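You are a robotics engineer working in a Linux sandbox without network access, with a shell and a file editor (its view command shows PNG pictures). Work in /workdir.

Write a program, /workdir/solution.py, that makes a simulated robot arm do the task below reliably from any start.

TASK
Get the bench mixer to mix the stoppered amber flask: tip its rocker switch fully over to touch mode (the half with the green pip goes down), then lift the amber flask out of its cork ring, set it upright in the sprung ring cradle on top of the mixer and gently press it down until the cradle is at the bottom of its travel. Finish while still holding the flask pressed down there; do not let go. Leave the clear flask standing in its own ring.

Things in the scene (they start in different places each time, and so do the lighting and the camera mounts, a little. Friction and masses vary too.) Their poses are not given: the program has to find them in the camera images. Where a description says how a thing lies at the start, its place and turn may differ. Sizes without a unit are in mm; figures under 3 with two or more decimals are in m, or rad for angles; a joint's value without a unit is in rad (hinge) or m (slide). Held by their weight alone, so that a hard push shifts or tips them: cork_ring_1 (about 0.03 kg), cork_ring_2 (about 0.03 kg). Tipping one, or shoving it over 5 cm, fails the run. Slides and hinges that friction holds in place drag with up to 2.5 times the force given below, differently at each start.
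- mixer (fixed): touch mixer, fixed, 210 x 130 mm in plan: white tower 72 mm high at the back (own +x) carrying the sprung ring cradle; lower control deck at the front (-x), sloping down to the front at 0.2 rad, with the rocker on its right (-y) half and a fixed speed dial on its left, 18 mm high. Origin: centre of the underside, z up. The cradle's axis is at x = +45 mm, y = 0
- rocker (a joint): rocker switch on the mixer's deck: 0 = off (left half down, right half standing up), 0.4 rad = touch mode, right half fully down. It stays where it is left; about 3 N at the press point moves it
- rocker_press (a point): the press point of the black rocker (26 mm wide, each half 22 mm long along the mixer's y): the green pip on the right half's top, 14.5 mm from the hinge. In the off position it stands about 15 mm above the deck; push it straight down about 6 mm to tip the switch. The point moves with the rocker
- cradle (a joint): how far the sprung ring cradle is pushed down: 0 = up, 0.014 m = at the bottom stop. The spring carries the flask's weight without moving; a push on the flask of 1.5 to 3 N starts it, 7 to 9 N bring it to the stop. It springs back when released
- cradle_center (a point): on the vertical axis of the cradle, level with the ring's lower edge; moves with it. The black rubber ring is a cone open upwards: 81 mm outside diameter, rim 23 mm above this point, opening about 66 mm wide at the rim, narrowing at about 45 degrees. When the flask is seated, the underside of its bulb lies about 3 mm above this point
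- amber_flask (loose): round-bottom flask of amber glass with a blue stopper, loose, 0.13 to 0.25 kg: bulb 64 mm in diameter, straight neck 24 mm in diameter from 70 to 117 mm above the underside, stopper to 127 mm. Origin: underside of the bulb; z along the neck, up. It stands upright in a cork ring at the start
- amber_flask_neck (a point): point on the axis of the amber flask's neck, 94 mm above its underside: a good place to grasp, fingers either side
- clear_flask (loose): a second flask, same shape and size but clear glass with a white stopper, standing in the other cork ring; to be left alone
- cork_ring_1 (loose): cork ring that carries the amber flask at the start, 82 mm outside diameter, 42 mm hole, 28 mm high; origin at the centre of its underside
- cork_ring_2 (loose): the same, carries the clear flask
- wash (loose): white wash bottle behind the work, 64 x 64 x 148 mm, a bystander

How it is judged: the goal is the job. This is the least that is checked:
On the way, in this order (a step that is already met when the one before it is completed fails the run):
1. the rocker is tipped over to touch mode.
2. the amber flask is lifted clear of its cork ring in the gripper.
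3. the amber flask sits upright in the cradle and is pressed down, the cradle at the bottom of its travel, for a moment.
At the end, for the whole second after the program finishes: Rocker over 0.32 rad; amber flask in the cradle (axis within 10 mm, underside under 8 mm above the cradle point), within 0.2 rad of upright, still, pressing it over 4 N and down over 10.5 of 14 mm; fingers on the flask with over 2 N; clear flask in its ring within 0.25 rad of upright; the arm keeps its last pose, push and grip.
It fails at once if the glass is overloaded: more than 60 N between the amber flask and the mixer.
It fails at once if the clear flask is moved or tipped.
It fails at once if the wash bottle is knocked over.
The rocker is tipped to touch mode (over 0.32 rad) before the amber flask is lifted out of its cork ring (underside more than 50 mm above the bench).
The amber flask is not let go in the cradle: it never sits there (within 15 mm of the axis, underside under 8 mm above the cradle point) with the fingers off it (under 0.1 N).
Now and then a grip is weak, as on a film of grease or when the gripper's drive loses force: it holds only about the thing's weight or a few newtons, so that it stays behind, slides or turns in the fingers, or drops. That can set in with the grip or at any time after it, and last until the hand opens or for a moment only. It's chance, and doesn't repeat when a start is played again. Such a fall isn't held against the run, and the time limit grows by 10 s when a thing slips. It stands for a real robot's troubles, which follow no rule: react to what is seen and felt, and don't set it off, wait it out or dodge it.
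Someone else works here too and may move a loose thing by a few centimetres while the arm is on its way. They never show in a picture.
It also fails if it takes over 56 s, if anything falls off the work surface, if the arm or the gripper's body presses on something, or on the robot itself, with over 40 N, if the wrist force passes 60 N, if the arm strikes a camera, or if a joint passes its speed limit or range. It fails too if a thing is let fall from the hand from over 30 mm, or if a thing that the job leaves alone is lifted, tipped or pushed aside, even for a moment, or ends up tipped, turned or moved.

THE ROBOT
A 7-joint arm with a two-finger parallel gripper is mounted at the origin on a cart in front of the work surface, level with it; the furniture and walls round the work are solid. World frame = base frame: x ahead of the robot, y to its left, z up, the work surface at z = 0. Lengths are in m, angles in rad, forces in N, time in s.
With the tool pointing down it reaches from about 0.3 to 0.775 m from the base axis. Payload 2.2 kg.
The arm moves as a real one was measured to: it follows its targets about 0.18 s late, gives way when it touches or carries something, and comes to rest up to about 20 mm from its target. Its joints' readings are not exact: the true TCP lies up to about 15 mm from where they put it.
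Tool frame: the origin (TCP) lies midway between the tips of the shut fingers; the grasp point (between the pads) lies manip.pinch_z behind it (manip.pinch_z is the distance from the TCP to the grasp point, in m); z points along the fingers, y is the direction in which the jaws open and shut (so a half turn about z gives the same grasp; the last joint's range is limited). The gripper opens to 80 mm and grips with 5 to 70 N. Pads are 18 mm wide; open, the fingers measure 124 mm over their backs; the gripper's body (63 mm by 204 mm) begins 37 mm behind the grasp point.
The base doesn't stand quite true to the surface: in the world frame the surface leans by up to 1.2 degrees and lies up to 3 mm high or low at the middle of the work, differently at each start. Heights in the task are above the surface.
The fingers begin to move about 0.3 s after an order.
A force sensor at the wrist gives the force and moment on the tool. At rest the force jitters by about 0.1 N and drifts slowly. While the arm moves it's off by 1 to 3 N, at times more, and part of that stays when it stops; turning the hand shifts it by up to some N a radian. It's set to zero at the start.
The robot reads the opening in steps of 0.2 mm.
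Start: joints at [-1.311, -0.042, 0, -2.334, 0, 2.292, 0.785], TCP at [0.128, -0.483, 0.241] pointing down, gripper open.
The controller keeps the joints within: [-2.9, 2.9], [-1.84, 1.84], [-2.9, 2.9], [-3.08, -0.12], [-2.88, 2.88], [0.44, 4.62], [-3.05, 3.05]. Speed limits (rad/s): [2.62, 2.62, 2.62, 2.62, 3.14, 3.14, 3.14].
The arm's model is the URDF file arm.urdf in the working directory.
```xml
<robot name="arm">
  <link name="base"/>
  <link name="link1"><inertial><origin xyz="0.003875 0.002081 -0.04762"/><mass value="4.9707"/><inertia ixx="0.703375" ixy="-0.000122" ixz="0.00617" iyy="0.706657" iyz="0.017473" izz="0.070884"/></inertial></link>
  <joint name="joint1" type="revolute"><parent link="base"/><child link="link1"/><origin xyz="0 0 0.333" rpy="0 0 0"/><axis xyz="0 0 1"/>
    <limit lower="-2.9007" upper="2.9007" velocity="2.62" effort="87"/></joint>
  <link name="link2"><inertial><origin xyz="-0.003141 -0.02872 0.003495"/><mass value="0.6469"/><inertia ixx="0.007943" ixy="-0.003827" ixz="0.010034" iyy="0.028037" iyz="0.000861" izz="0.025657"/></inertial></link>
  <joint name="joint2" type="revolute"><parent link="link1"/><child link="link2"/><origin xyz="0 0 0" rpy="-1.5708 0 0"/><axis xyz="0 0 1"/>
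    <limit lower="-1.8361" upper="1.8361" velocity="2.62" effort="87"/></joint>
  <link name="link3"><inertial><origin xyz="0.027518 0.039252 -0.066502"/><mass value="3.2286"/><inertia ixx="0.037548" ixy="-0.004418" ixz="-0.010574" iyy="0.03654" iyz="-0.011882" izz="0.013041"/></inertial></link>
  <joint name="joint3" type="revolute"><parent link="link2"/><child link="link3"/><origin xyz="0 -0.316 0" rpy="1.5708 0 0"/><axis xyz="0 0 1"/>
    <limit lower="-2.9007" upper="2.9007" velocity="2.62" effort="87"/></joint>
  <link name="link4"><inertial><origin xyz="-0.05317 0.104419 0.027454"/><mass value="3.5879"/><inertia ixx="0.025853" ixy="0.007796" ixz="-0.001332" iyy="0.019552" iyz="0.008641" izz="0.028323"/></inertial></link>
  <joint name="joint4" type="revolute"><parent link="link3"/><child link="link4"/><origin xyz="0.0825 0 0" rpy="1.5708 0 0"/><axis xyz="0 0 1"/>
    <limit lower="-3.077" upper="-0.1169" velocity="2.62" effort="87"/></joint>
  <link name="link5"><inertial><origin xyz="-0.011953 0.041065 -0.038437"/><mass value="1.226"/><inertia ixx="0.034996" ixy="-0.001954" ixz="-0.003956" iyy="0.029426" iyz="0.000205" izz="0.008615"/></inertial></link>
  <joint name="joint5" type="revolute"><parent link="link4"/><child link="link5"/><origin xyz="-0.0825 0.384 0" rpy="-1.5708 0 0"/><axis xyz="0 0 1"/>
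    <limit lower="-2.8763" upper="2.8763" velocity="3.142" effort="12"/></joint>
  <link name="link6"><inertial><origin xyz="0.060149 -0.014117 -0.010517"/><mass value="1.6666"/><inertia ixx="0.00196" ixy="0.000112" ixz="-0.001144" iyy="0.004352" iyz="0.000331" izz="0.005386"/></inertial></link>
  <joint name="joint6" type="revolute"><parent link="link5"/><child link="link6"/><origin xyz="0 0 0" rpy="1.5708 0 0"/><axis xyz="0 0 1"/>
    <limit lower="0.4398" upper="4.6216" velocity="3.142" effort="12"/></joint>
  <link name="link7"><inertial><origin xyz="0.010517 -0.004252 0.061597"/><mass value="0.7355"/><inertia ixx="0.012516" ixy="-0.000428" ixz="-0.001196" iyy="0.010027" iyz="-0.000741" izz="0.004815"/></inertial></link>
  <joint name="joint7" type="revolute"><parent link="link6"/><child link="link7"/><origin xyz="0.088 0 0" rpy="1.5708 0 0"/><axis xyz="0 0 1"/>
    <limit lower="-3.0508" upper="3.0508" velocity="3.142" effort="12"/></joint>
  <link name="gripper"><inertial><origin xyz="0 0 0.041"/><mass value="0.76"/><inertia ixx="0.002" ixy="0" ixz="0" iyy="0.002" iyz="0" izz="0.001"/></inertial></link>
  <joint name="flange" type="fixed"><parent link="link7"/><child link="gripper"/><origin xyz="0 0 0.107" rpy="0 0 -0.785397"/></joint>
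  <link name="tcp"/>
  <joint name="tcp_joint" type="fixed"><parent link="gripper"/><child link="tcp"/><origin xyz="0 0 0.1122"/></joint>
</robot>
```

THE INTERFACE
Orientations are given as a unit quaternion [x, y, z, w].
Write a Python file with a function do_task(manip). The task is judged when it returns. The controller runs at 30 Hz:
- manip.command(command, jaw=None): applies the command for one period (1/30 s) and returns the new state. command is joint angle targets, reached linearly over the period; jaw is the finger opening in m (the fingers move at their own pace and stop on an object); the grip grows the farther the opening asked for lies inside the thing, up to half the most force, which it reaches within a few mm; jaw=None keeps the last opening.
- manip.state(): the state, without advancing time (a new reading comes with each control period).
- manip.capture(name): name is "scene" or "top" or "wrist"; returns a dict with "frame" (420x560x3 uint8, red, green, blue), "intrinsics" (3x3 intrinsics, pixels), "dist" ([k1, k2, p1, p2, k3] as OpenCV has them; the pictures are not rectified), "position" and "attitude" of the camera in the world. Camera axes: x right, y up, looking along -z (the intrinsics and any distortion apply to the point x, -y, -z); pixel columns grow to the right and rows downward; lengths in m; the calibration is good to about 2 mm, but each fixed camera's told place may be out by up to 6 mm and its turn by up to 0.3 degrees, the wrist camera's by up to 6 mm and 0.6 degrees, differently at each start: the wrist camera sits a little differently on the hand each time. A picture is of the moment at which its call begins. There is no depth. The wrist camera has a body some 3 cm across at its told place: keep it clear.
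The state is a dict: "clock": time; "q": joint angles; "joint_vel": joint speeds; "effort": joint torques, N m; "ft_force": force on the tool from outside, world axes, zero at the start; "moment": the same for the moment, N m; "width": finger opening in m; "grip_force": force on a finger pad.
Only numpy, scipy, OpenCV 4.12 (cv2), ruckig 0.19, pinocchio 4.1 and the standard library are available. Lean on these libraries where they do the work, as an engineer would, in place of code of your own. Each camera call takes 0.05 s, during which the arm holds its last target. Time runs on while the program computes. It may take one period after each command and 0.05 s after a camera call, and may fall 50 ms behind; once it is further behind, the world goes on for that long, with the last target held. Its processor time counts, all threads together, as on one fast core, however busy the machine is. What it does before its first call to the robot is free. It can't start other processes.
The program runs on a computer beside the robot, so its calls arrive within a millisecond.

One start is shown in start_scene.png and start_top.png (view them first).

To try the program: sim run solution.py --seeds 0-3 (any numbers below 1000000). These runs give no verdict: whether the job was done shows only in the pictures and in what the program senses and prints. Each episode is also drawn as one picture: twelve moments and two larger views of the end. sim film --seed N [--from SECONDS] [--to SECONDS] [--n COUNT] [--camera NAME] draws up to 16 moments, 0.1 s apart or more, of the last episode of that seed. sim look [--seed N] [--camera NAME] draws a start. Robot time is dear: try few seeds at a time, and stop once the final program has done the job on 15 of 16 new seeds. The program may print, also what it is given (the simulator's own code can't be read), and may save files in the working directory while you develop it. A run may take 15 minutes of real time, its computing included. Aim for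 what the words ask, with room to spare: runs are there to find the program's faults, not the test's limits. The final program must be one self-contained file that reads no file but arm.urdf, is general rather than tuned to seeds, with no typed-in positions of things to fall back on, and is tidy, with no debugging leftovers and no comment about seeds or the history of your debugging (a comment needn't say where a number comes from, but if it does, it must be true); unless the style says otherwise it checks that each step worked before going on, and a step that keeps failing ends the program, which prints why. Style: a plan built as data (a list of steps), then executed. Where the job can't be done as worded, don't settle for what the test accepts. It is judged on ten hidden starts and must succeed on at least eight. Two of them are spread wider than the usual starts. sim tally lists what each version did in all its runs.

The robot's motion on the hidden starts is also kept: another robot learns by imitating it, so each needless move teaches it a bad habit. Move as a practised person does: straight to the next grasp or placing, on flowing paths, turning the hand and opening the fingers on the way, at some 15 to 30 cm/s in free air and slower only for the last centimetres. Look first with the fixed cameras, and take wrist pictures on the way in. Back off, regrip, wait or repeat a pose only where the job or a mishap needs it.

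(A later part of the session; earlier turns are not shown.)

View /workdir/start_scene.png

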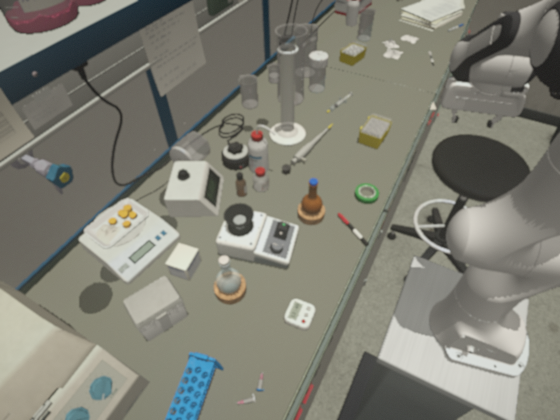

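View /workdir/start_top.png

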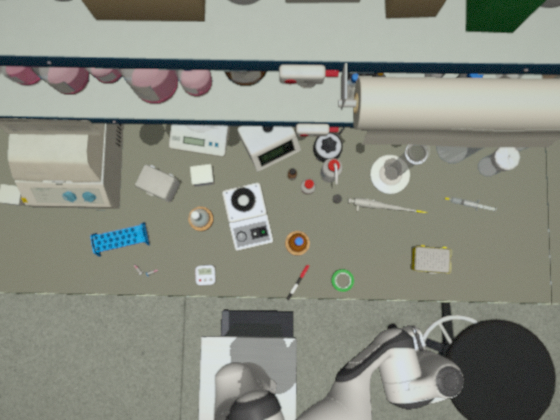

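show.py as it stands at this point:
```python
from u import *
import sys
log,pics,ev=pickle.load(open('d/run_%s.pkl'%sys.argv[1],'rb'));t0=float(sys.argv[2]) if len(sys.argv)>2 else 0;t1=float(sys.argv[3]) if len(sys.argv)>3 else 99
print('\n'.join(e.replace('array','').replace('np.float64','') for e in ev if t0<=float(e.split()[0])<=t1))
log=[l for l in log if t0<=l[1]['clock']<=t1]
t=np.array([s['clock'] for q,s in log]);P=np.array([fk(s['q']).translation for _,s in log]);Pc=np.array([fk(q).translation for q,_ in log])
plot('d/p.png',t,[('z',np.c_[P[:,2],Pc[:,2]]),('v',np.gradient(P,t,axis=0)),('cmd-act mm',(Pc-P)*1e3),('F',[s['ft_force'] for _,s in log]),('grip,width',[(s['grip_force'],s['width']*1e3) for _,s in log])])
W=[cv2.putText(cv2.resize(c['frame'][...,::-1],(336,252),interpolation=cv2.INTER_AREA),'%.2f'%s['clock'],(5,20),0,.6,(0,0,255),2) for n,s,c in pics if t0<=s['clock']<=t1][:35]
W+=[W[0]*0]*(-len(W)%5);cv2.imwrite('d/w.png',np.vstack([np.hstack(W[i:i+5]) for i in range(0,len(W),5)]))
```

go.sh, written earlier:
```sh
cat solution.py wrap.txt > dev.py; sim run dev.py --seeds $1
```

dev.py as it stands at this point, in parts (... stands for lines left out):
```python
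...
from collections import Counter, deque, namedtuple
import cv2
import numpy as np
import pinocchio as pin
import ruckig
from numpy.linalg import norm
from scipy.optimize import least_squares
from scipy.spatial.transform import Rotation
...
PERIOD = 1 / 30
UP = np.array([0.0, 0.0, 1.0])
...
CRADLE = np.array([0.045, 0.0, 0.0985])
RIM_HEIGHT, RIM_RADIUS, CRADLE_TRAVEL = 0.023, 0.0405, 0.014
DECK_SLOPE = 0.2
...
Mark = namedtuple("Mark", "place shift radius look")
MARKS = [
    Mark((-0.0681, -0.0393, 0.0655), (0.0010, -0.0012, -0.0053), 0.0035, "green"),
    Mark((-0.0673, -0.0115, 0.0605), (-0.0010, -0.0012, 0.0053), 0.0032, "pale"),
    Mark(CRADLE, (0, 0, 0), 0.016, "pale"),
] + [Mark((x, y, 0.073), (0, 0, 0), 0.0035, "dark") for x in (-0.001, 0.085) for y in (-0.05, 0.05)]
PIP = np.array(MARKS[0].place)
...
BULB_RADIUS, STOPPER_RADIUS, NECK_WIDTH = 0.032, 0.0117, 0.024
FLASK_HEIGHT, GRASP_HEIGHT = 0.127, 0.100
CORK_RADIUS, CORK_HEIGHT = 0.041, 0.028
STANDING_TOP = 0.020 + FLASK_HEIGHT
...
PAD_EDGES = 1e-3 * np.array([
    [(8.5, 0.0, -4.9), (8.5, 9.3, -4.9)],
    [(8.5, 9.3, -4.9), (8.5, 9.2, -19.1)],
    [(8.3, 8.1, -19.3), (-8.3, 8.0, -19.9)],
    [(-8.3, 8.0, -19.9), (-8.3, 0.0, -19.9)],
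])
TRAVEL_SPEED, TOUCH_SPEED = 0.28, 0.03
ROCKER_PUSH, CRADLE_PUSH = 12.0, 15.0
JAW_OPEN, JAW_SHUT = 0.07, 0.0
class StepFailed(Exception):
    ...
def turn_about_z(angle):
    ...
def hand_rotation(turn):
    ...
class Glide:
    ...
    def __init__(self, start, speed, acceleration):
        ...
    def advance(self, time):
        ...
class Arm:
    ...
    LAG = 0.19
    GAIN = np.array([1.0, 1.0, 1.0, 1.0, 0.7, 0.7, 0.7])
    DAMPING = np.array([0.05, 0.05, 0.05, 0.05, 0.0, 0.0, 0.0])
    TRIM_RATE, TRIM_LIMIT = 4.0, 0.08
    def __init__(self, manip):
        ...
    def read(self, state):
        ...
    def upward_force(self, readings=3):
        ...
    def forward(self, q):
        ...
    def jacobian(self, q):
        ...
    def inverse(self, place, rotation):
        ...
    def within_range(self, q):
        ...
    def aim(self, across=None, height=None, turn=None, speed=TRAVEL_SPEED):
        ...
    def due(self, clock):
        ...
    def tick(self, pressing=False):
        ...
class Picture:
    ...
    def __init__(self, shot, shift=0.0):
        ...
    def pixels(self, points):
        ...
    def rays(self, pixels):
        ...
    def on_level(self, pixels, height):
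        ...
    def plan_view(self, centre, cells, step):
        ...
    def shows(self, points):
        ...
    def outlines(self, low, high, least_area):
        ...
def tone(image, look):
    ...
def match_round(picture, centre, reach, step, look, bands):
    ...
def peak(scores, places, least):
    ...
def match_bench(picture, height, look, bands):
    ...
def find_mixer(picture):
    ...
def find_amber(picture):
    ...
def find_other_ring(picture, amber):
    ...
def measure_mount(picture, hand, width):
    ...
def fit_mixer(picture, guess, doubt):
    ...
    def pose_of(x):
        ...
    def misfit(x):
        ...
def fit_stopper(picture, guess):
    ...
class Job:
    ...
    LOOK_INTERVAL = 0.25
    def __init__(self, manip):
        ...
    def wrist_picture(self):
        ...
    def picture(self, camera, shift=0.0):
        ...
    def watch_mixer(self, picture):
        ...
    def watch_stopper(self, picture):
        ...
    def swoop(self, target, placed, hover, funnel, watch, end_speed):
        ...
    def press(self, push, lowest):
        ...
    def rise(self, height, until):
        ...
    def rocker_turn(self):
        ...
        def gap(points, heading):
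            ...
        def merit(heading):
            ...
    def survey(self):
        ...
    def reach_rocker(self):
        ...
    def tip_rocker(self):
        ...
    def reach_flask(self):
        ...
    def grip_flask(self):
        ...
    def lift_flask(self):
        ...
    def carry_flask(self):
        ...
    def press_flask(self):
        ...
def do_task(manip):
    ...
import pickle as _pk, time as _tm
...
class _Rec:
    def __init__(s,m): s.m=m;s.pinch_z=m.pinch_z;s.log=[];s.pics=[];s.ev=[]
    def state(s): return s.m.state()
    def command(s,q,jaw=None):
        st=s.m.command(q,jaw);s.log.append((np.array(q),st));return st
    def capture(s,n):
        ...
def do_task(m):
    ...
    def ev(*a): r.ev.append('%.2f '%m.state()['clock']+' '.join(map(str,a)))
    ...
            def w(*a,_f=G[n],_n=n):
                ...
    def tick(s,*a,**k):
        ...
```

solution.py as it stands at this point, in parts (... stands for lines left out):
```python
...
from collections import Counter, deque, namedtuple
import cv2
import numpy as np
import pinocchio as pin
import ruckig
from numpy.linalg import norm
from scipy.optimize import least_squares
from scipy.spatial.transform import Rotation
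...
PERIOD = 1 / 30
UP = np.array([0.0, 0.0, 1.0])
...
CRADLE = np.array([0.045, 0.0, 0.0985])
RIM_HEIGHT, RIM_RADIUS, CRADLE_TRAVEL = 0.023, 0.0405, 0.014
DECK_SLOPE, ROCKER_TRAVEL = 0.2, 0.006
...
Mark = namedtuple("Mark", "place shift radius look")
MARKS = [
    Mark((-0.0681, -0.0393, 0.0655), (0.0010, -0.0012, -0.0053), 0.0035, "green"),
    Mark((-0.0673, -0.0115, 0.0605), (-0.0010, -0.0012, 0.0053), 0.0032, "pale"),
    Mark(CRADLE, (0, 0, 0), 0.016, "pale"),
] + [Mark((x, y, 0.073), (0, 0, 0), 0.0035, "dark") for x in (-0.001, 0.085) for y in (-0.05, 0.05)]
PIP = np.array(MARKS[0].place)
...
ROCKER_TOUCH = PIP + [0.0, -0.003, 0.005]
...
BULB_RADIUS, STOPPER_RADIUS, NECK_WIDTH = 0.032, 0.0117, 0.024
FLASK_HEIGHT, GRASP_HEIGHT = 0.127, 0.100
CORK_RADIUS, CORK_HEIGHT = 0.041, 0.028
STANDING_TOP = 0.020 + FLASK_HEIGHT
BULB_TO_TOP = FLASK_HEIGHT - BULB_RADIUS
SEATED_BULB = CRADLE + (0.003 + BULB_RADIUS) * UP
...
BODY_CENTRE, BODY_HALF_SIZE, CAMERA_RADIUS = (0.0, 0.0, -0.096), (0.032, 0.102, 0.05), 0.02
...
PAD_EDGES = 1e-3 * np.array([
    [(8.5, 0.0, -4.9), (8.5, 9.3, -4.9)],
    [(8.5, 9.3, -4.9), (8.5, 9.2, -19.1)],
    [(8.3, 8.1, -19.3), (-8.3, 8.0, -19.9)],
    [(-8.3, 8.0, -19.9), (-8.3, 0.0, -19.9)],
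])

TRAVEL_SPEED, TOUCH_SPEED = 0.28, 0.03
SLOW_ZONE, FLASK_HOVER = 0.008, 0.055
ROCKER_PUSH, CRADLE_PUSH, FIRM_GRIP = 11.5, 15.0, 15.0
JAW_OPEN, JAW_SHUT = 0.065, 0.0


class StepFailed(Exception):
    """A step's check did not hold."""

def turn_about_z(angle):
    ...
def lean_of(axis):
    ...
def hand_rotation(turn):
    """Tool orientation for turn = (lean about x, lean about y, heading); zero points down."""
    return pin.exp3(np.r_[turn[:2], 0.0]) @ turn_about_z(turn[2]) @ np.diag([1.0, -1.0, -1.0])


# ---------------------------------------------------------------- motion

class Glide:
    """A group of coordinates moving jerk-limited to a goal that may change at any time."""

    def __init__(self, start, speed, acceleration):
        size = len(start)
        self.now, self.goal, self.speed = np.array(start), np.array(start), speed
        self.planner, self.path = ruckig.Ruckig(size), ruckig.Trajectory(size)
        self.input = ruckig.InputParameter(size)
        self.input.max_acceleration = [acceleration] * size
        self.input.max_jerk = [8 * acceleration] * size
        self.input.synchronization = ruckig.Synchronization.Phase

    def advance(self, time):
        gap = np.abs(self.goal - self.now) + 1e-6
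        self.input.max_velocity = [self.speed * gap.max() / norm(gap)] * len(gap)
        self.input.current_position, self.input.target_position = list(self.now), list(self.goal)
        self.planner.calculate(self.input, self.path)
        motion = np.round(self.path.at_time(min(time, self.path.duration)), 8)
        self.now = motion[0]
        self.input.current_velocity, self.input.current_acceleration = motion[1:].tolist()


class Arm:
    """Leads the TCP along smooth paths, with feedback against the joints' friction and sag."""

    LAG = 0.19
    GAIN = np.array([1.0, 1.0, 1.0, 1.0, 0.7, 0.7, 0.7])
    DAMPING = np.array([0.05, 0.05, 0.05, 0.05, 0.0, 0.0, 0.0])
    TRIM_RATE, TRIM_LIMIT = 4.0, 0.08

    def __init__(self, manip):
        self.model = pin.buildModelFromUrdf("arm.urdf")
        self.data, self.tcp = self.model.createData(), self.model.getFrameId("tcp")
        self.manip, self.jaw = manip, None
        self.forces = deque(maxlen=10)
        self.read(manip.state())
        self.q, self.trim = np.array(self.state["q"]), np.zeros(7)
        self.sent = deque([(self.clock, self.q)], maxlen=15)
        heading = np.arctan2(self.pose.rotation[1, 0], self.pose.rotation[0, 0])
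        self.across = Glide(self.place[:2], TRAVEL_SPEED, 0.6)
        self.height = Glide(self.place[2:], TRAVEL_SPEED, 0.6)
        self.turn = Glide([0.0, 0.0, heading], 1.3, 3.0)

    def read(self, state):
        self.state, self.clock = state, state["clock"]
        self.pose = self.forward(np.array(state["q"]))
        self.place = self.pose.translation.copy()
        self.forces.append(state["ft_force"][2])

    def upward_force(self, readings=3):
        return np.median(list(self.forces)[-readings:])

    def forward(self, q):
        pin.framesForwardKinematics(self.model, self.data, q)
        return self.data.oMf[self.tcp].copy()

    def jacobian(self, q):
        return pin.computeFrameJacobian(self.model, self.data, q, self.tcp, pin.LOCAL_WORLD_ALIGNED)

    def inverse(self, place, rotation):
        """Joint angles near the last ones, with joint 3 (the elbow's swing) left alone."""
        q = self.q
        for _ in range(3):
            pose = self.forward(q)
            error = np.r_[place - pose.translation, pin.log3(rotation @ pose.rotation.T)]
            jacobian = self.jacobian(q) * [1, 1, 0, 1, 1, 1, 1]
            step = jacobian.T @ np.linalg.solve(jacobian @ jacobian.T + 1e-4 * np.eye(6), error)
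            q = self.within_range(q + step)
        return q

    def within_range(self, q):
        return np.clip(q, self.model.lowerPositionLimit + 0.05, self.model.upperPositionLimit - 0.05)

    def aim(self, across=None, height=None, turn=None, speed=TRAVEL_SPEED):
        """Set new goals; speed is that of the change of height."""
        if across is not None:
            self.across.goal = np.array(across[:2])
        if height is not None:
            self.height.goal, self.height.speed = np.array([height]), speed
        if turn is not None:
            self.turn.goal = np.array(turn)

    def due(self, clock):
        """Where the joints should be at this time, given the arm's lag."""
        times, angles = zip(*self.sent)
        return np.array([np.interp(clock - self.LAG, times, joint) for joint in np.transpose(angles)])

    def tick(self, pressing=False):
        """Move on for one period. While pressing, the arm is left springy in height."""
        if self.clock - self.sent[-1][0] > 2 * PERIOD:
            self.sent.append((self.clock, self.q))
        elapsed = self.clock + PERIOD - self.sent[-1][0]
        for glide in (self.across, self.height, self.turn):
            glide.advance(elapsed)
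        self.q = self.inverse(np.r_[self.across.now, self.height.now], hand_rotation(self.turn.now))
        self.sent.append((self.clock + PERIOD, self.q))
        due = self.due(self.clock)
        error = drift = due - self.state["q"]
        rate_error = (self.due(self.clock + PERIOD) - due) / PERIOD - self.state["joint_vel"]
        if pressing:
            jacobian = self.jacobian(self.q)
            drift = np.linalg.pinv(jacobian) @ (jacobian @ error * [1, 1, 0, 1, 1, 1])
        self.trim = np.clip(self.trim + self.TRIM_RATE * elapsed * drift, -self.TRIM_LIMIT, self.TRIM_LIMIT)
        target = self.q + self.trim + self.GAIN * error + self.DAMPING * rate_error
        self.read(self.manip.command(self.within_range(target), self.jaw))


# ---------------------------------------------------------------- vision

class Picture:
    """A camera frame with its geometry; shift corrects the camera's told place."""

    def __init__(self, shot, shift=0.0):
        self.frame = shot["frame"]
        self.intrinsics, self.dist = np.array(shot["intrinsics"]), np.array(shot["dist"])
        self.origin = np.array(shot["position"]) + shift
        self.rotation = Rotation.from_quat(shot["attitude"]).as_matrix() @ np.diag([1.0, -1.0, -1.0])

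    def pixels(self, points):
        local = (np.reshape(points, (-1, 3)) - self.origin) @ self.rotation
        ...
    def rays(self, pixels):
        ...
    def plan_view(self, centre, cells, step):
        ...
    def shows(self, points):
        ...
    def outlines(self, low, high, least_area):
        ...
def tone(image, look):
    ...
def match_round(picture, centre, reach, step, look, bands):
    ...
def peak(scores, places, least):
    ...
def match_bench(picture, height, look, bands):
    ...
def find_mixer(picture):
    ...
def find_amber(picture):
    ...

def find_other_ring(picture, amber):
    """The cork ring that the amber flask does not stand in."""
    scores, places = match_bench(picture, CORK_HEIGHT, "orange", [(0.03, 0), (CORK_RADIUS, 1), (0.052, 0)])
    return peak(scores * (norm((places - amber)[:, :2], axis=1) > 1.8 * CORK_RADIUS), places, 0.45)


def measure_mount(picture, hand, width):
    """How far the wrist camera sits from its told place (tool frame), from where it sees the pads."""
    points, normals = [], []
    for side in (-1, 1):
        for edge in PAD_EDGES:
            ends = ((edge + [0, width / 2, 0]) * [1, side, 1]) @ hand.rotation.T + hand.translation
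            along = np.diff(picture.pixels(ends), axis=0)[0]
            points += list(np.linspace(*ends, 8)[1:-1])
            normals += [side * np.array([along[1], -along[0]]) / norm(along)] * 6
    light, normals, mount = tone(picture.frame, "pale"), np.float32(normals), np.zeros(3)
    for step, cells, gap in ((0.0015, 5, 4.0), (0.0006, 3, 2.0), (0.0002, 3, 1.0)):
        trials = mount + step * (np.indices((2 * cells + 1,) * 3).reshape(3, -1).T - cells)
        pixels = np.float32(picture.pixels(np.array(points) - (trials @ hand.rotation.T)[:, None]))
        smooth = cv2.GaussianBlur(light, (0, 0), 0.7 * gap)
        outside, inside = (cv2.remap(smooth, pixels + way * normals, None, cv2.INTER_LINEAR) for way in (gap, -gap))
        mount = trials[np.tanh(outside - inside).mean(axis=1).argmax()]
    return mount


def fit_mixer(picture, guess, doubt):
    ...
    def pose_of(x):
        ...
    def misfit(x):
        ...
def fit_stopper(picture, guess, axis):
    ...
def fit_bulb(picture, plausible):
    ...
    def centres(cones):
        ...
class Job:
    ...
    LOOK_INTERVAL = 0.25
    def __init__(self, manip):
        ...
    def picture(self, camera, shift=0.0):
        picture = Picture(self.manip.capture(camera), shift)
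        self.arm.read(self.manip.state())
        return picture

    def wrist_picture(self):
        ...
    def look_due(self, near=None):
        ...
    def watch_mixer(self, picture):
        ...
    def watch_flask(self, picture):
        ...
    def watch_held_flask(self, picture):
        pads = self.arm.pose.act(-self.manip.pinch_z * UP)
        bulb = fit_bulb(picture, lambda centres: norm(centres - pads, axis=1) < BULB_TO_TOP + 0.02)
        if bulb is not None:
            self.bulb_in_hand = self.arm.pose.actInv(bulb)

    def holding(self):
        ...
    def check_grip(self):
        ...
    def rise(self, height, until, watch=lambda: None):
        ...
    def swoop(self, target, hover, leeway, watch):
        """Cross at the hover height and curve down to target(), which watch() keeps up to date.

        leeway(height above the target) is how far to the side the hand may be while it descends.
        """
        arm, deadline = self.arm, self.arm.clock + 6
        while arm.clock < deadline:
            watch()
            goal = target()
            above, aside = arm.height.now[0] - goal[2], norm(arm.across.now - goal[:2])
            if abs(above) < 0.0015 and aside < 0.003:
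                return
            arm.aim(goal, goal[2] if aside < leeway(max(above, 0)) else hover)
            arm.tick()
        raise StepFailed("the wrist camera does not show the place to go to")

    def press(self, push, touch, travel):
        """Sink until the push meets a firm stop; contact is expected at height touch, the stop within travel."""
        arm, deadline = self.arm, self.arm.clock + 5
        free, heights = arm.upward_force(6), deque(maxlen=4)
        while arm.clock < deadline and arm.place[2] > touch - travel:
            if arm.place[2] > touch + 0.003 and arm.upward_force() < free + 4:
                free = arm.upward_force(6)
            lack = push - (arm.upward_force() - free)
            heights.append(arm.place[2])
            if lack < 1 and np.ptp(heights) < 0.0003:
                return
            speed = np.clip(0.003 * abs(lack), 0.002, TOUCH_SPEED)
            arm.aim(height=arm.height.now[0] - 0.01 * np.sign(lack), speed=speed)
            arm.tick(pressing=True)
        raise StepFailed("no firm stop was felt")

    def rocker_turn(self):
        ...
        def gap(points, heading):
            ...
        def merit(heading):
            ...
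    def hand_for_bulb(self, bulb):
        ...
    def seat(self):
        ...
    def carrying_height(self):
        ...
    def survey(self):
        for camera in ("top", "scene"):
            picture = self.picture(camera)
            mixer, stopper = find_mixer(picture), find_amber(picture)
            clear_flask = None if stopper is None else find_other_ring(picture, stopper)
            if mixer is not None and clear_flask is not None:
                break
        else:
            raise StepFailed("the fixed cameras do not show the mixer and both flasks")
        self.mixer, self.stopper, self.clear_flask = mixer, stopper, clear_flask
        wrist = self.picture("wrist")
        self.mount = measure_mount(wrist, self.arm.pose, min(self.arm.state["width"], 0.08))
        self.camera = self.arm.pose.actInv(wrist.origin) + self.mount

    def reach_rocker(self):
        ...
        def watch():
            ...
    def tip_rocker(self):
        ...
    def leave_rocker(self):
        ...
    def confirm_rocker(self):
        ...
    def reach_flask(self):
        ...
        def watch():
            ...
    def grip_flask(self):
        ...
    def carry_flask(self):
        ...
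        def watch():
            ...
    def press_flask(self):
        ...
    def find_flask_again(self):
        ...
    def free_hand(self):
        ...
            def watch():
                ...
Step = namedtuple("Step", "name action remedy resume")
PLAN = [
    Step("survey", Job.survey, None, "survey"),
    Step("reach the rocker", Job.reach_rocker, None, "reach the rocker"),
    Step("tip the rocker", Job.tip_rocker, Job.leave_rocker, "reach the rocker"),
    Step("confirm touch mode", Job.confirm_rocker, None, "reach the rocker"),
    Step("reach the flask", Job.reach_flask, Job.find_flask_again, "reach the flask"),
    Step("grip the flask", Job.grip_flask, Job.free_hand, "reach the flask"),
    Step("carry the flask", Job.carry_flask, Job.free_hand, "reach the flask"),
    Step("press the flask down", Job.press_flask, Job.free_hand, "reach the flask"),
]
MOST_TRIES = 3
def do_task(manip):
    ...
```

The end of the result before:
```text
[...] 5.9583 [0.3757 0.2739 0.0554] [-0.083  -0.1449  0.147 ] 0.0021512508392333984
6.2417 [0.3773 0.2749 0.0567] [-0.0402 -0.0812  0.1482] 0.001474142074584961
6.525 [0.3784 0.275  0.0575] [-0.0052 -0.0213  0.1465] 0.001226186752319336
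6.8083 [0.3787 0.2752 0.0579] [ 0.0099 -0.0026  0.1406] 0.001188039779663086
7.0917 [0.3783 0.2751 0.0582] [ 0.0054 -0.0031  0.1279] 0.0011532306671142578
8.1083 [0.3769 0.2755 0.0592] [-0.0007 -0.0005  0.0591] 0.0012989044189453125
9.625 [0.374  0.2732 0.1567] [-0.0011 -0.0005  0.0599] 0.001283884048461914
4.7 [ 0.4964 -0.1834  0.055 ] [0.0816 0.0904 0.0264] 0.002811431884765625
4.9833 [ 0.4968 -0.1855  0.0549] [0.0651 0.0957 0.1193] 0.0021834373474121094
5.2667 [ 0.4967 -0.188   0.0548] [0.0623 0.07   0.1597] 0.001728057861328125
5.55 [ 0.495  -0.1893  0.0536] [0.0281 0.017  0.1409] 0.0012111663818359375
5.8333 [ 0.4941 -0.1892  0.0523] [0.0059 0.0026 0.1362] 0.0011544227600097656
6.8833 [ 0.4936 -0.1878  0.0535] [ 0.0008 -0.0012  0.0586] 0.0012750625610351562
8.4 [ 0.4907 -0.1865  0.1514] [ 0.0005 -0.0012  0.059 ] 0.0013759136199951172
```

```bash
cd /workdir; cat > ed.py <<'E'
s=open('solution.py').read()
def rep(a,b):
    global s
    assert s.count(a)==1,(s.count(a),a)
    s=s.replace(a,b);open('solution.py','w').write(s)
def between(a,b,new):
    i=s.index(a);rep(s[i:s.index(b,i)],new)
E
python3 - <<'E'
from ed import *
rep('    LAG = 0.19\n','    LAG = 0.18\n    JOINT_LAGS = np.array([0.17, 0.165, 0.17, 0.24, 0.15, 0.14, 0.17])\n')
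rep('''        rate_error = (self.due(self.clock + PERIOD) - due) / PERIOD - self.state["joint_vel"]
''','''        rate = (self.due(self.clock + PERIOD) - due) / PERIOD
''')
rep('''        target = self.q + self.trim + self.GAIN * error + self.DAMPING * rate_error
''','''        target = (self.q + (self.JOINT_LAGS - self.LAG) * rate
                  + self.trim + self.GAIN * error + self.DAMPING * (rate - self.state["joint_vel"]))
''')
E
sh go.sh 5-8
```

```text
seed 5: stopped at 14.32 s: the force at the wrist passed 60 N (14.32 s, 0.05 s of it while the program computed)
  peaks (forces smoothed over 0.04 s; joint_speed as a share of its limit): {'wrist_N': 60.92, 'joint_speed': 0.44}
  printed:
    'carry the flask' failed: the flask slips in the fingers
seed 6: stopped at 15.02 s: the force at the wrist passed 60 N (15.02 s, 0.1 s of it while the program computed)
  peaks (forces smoothed over 0.04 s; joint_speed as a share of its limit): {'wrist_N': 60.86, 'joint_speed': 0.46}
  printed:
    'carry the flask' failed: the flask slips in the fingers
seed 7: stopped at 14.97 s: the force at the wrist passed 60 N (14.97 s)
  peaks (forces smoothed over 0.04 s; joint_speed as a share of its limit): {'wrist_N': 60.52, 'joint_speed': 0.4}
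  printed:
    'carry the flask' failed: the flask slips in the fingers
seed 8: stopped at 13.57 s: the arm or the gripper's body pressed on something with over 40 N (gripper body/arm wrist3 on amber_flask_c2) (13.57 s, 0.05 s of it while the program computed)
  peaks (forces smoothed over 0.04 s; joint_speed as a share of its limit): {'wrist_N': 41.04, 'joint_speed': 0.38}
  printed:
    'carry the flask' failed: the flask slips in the fingers
seed 5 drawn, picture: /workdir/pics/film_9_5.png
seed 6 drawn, picture: /workdir/pics/film_9_6.png
seed 7 drawn, picture: /workdir/pics/film_9_7.png
seed 8 drawn, picture: /workdir/pics/film_9_8.png
4 run
```

```bash
cd /workdir; ls -t d | head -3; f=$(sim film --seed 5 --from 6.5 --to 14.3 --n 16 --camera wrist | grep -o '/work.*png'); cp $f d/w.png
```

View /workdir/d/w.png

```text
w.png
p.png
run_19128.pkl
```

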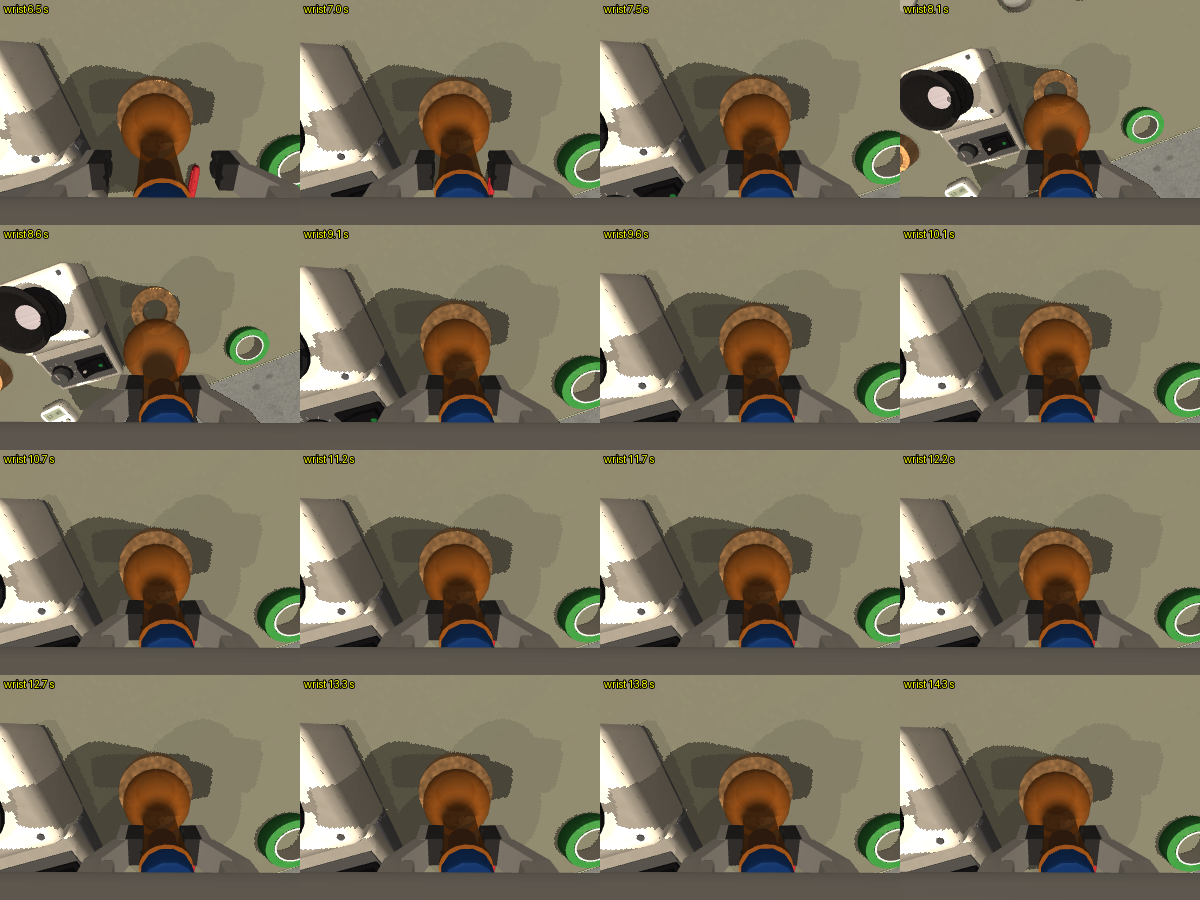

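```bash
cd /workdir; python3 - <<'E'
from ed import *
rep('''    """A camera frame with its geometry; shift corrects the camera's told place."""

    def __init__(self, shot, shift=0.0):
        self.frame = shot["frame"]
''','''    """A camera frame with its geometry and the hand's pose; shift corrects the camera's told place."""

    def __init__(self, shot, hand, shift):
        self.frame, self.hand = shot["frame"], hand
''')
rep('Picture(self.manip.capture(camera), shift)','Picture(self.manip.capture(camera), self.arm.pose, shift)')
rep('pads = self.arm.pose.act(','pads = picture.hand.act(')
rep('self.arm.pose.actInv(bulb)','picture.hand.actInv(bulb)')
rep('measure_mount(picture, hand, width)','measure_mount(picture, width)')
rep('    points, normals = [], []','    hand, points, normals = picture.hand, [], []')
rep('measure_mount(wrist, self.arm.pose, ','measure_mount(wrist, ')
rep('self.arm.pose.actInv(wrist.origin)','wrist.hand.actInv(wrist.origin)')
rep('''        arm, deadline = self.arm, self.arm.clock + 5
''','''        arm, began = self.arm, self.arm.clock
''')
rep('while arm.clock < deadline and arm.place[2] > touch - travel','while arm.clock < began + 5 and arm.place[2] > touch - travel')
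rep('if arm.place[2] > touch + 0.003 and arm.upward_force() < free + 4:','if arm.clock < began + 0.5 and arm.place[2] > touch + 0.003 and arm.upward_force() < free + 2:')
rep('''        arm, deadline = self.arm, self.arm.clock + 6
        while arm.clock < deadline:
            watch()
''','''        arm, deadline = self.arm, self.arm.clock + 6
        free = arm.upward_force()
        while arm.clock < deadline:
            if arm.upward_force() > free + BUMP:
                raise StepFailed("the hand ran into something")
            watch()
''')
rep('FIRM_GRIP = 11.5, 15.0, 15.0','FIRM_GRIP, BUMP = 11.5, 15.0, 15.0, 14.0')
E
sed -i 's/s.log.append((np.array(q),st));return st/s.log.append((np.array(q),st))\n        if np.linalg.norm(st["ft_force"])>33 and not hasattr(s,"x"): s.x=1;raise RuntimeError("dev abort: force")\n        return st/' wrap.txt
sh go.sh 6; python3 show.py $(ls -t d/run* | head -1 | tr -dc 0-9)
```

View /workdir/d/p.png

View /workdir/d/w.png

```text
seed 6: ran (14.15 s)
  peaks (forces smoothed over 0.04 s; joint_speed as a share of its limit): {'wrist_N': 19.74, 'joint_speed': 0.46}
  printed:
    cradle 14.3 mm down, flask 0.7 mm off its axis, leaning 0.02 rad, gripped with 35 N
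    Done: holding the amber flask pressed down.
    log 38347 reach_rocker@0.1 tip_rocker@3.0 confirm_rocker@4.3 reach_flask@5.1 grip_flask@7.0 carry_flask@7.8 press_flask@10.1
seed 6 drawn, picture: /workdir/pics/film_10_6.png
1 run
0.05 find_mixer (([ 0.4334, -0.0482,  0.0655]), ([ 0.5495, -0.0186,  0.0985]), ([ 0.   , -0.   , -0.085])) 9ms
0.05 find_amber [ 0.5091 -0.2994  0.147 ] 11ms
0.05 find_other_ring [0.401  0.2501 0.028 ] 6ms
0.10 measure_mount [-0.0009 -0.0017  0.0041] 28ms
0.10 == reach_rocker [ 0.128  -0.4814  0.2395] [-0.017  -0.1993 -0.085 ]
1.92 fit_mixer (([ 0.4379, -0.0536,  0.0739]), ([ 0.5537, -0.0233,  0.1068]), ([-0.0097, -0.0016, -0.0811]), (0.02281966935856394)) 6ms
2.20 fit_mixer (([ 0.44  , -0.0521,  0.0754]), ([ 0.5558, -0.022 ,  0.1085]), ([-0.0054, -0.003 , -0.0813]), (0.0063933775805881604)) 5ms
2.48 fit_mixer (([ 0.4411, -0.051 ,  0.0755]), ([ 0.5567, -0.0207,  0.1091]), ([-0.008 , -0.0084, -0.0802]), (-0.002751513958590426)) 3ms
2.77 fit_mixer (([ 0.4412, -0.0494,  0.0752]), ([ 0.5567, -0.0189,  0.1092]), ([-0.0031, -0.0098, -0.0784]), (-0.028801700340560548)) 5ms
2.97 == tip_rocker [ 0.4392 -0.053   0.1031] [-0.017  -0.1993 -0.085 ]
4.30 == confirm_rocker [ 0.4417 -0.0537  0.0673] [-0.017  -0.1993 -0.085 ]
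5.08 fit_mixer (([ 0.4409, -0.0488,  0.0747]), ([ 0.5563, -0.0184,  0.1091]), ([ 0.0006, -0.012 , -0.0779]), (0.9741481415033789)) 3ms
5.08 == reach_flask [ 0.4515 -0.0491  0.1419] [ 0.     0.    -0.085]
5.90 fit_stopper None 0ms
6.18 fit_stopper [ 0.5118 -0.3072  0.156 ] 0ms
6.18 fit_bulb [ 0.5114 -0.3094  0.0589] 0ms
6.47 fit_stopper [ 0.5094 -0.3079  0.1527] 0ms
6.47 fit_bulb [ 0.5094 -0.3095  0.0579] 0ms
6.75 fit_stopper [ 0.5091 -0.3073  0.1537] 0ms
6.75 fit_bulb [ 0.5084 -0.3091  0.0574] 0ms
6.98 == grip_flask [ 0.5029 -0.3044  0.127 ] [ 0.     0.    -0.085]
7.80 fit_bulb [ 0.5088 -0.3079  0.0592] 0ms
7.80 == carry_flask [ 0.5091 -0.3081  0.1159] [ 0.     0.    -0.085]
8.08 fit_bulb [ 0.5084 -0.3074  0.06  ] 0ms
8.08 fit_mixer None 0ms
8.37 fit_bulb [ 0.5098 -0.3082  0.0879] 1ms
8.37 fit_mixer None 0ms
8.65 fit_bulb [ 0.5122 -0.3013  0.1601] 0ms
8.65 fit_mixer None 0ms
8.93 fit_bulb [ 0.5203 -0.252   0.1851] 1ms
8.93 fit_mixer None 0ms
9.22 fit_bulb [ 0.5261 -0.1714  0.181 ] 0ms
9.22 fit_mixer (([ 0.4392, -0.0565,  0.0722]), ([ 0.5549, -0.0268,  0.1065]), ([-0.0116, -0.0152, -0.088 ]), (0.9415741790714693)) 4ms
9.50 fit_bulb [ 0.5371 -0.0962  0.1913] 0ms
9.50 fit_mixer (([ 0.4409, -0.0557,  0.0736]), ([ 0.5564, -0.0256,  0.108 ]), ([-0.018 , -0.0174, -0.0858]), None) 2ms
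9.78 fit_bulb [ 0.5471 -0.0365  0.1898] 0ms
9.78 fit_mixer (([ 0.4423, -0.0546,  0.0742]), ([ 0.558 , -0.0246,  0.1082]), ([-0.0123, -0.0121, -0.0846]), None) 5ms
10.07 fit_bulb [ 0.5521 -0.024   0.1777] 0ms
10.07 fit_mixer (([ 0.4424, -0.0543,  0.0741]), ([ 0.5581, -0.0243,  0.1078]), ([-0.009 , -0.0085, -0.0838]), None) 2ms
10.10 == press_flask [ 0.5528 -0.0245  0.2191] [ 0.     0.    -0.085]
11.75 fit_bulb [ 0.5573 -0.0237  0.1285] 0ms
11.75 end
```

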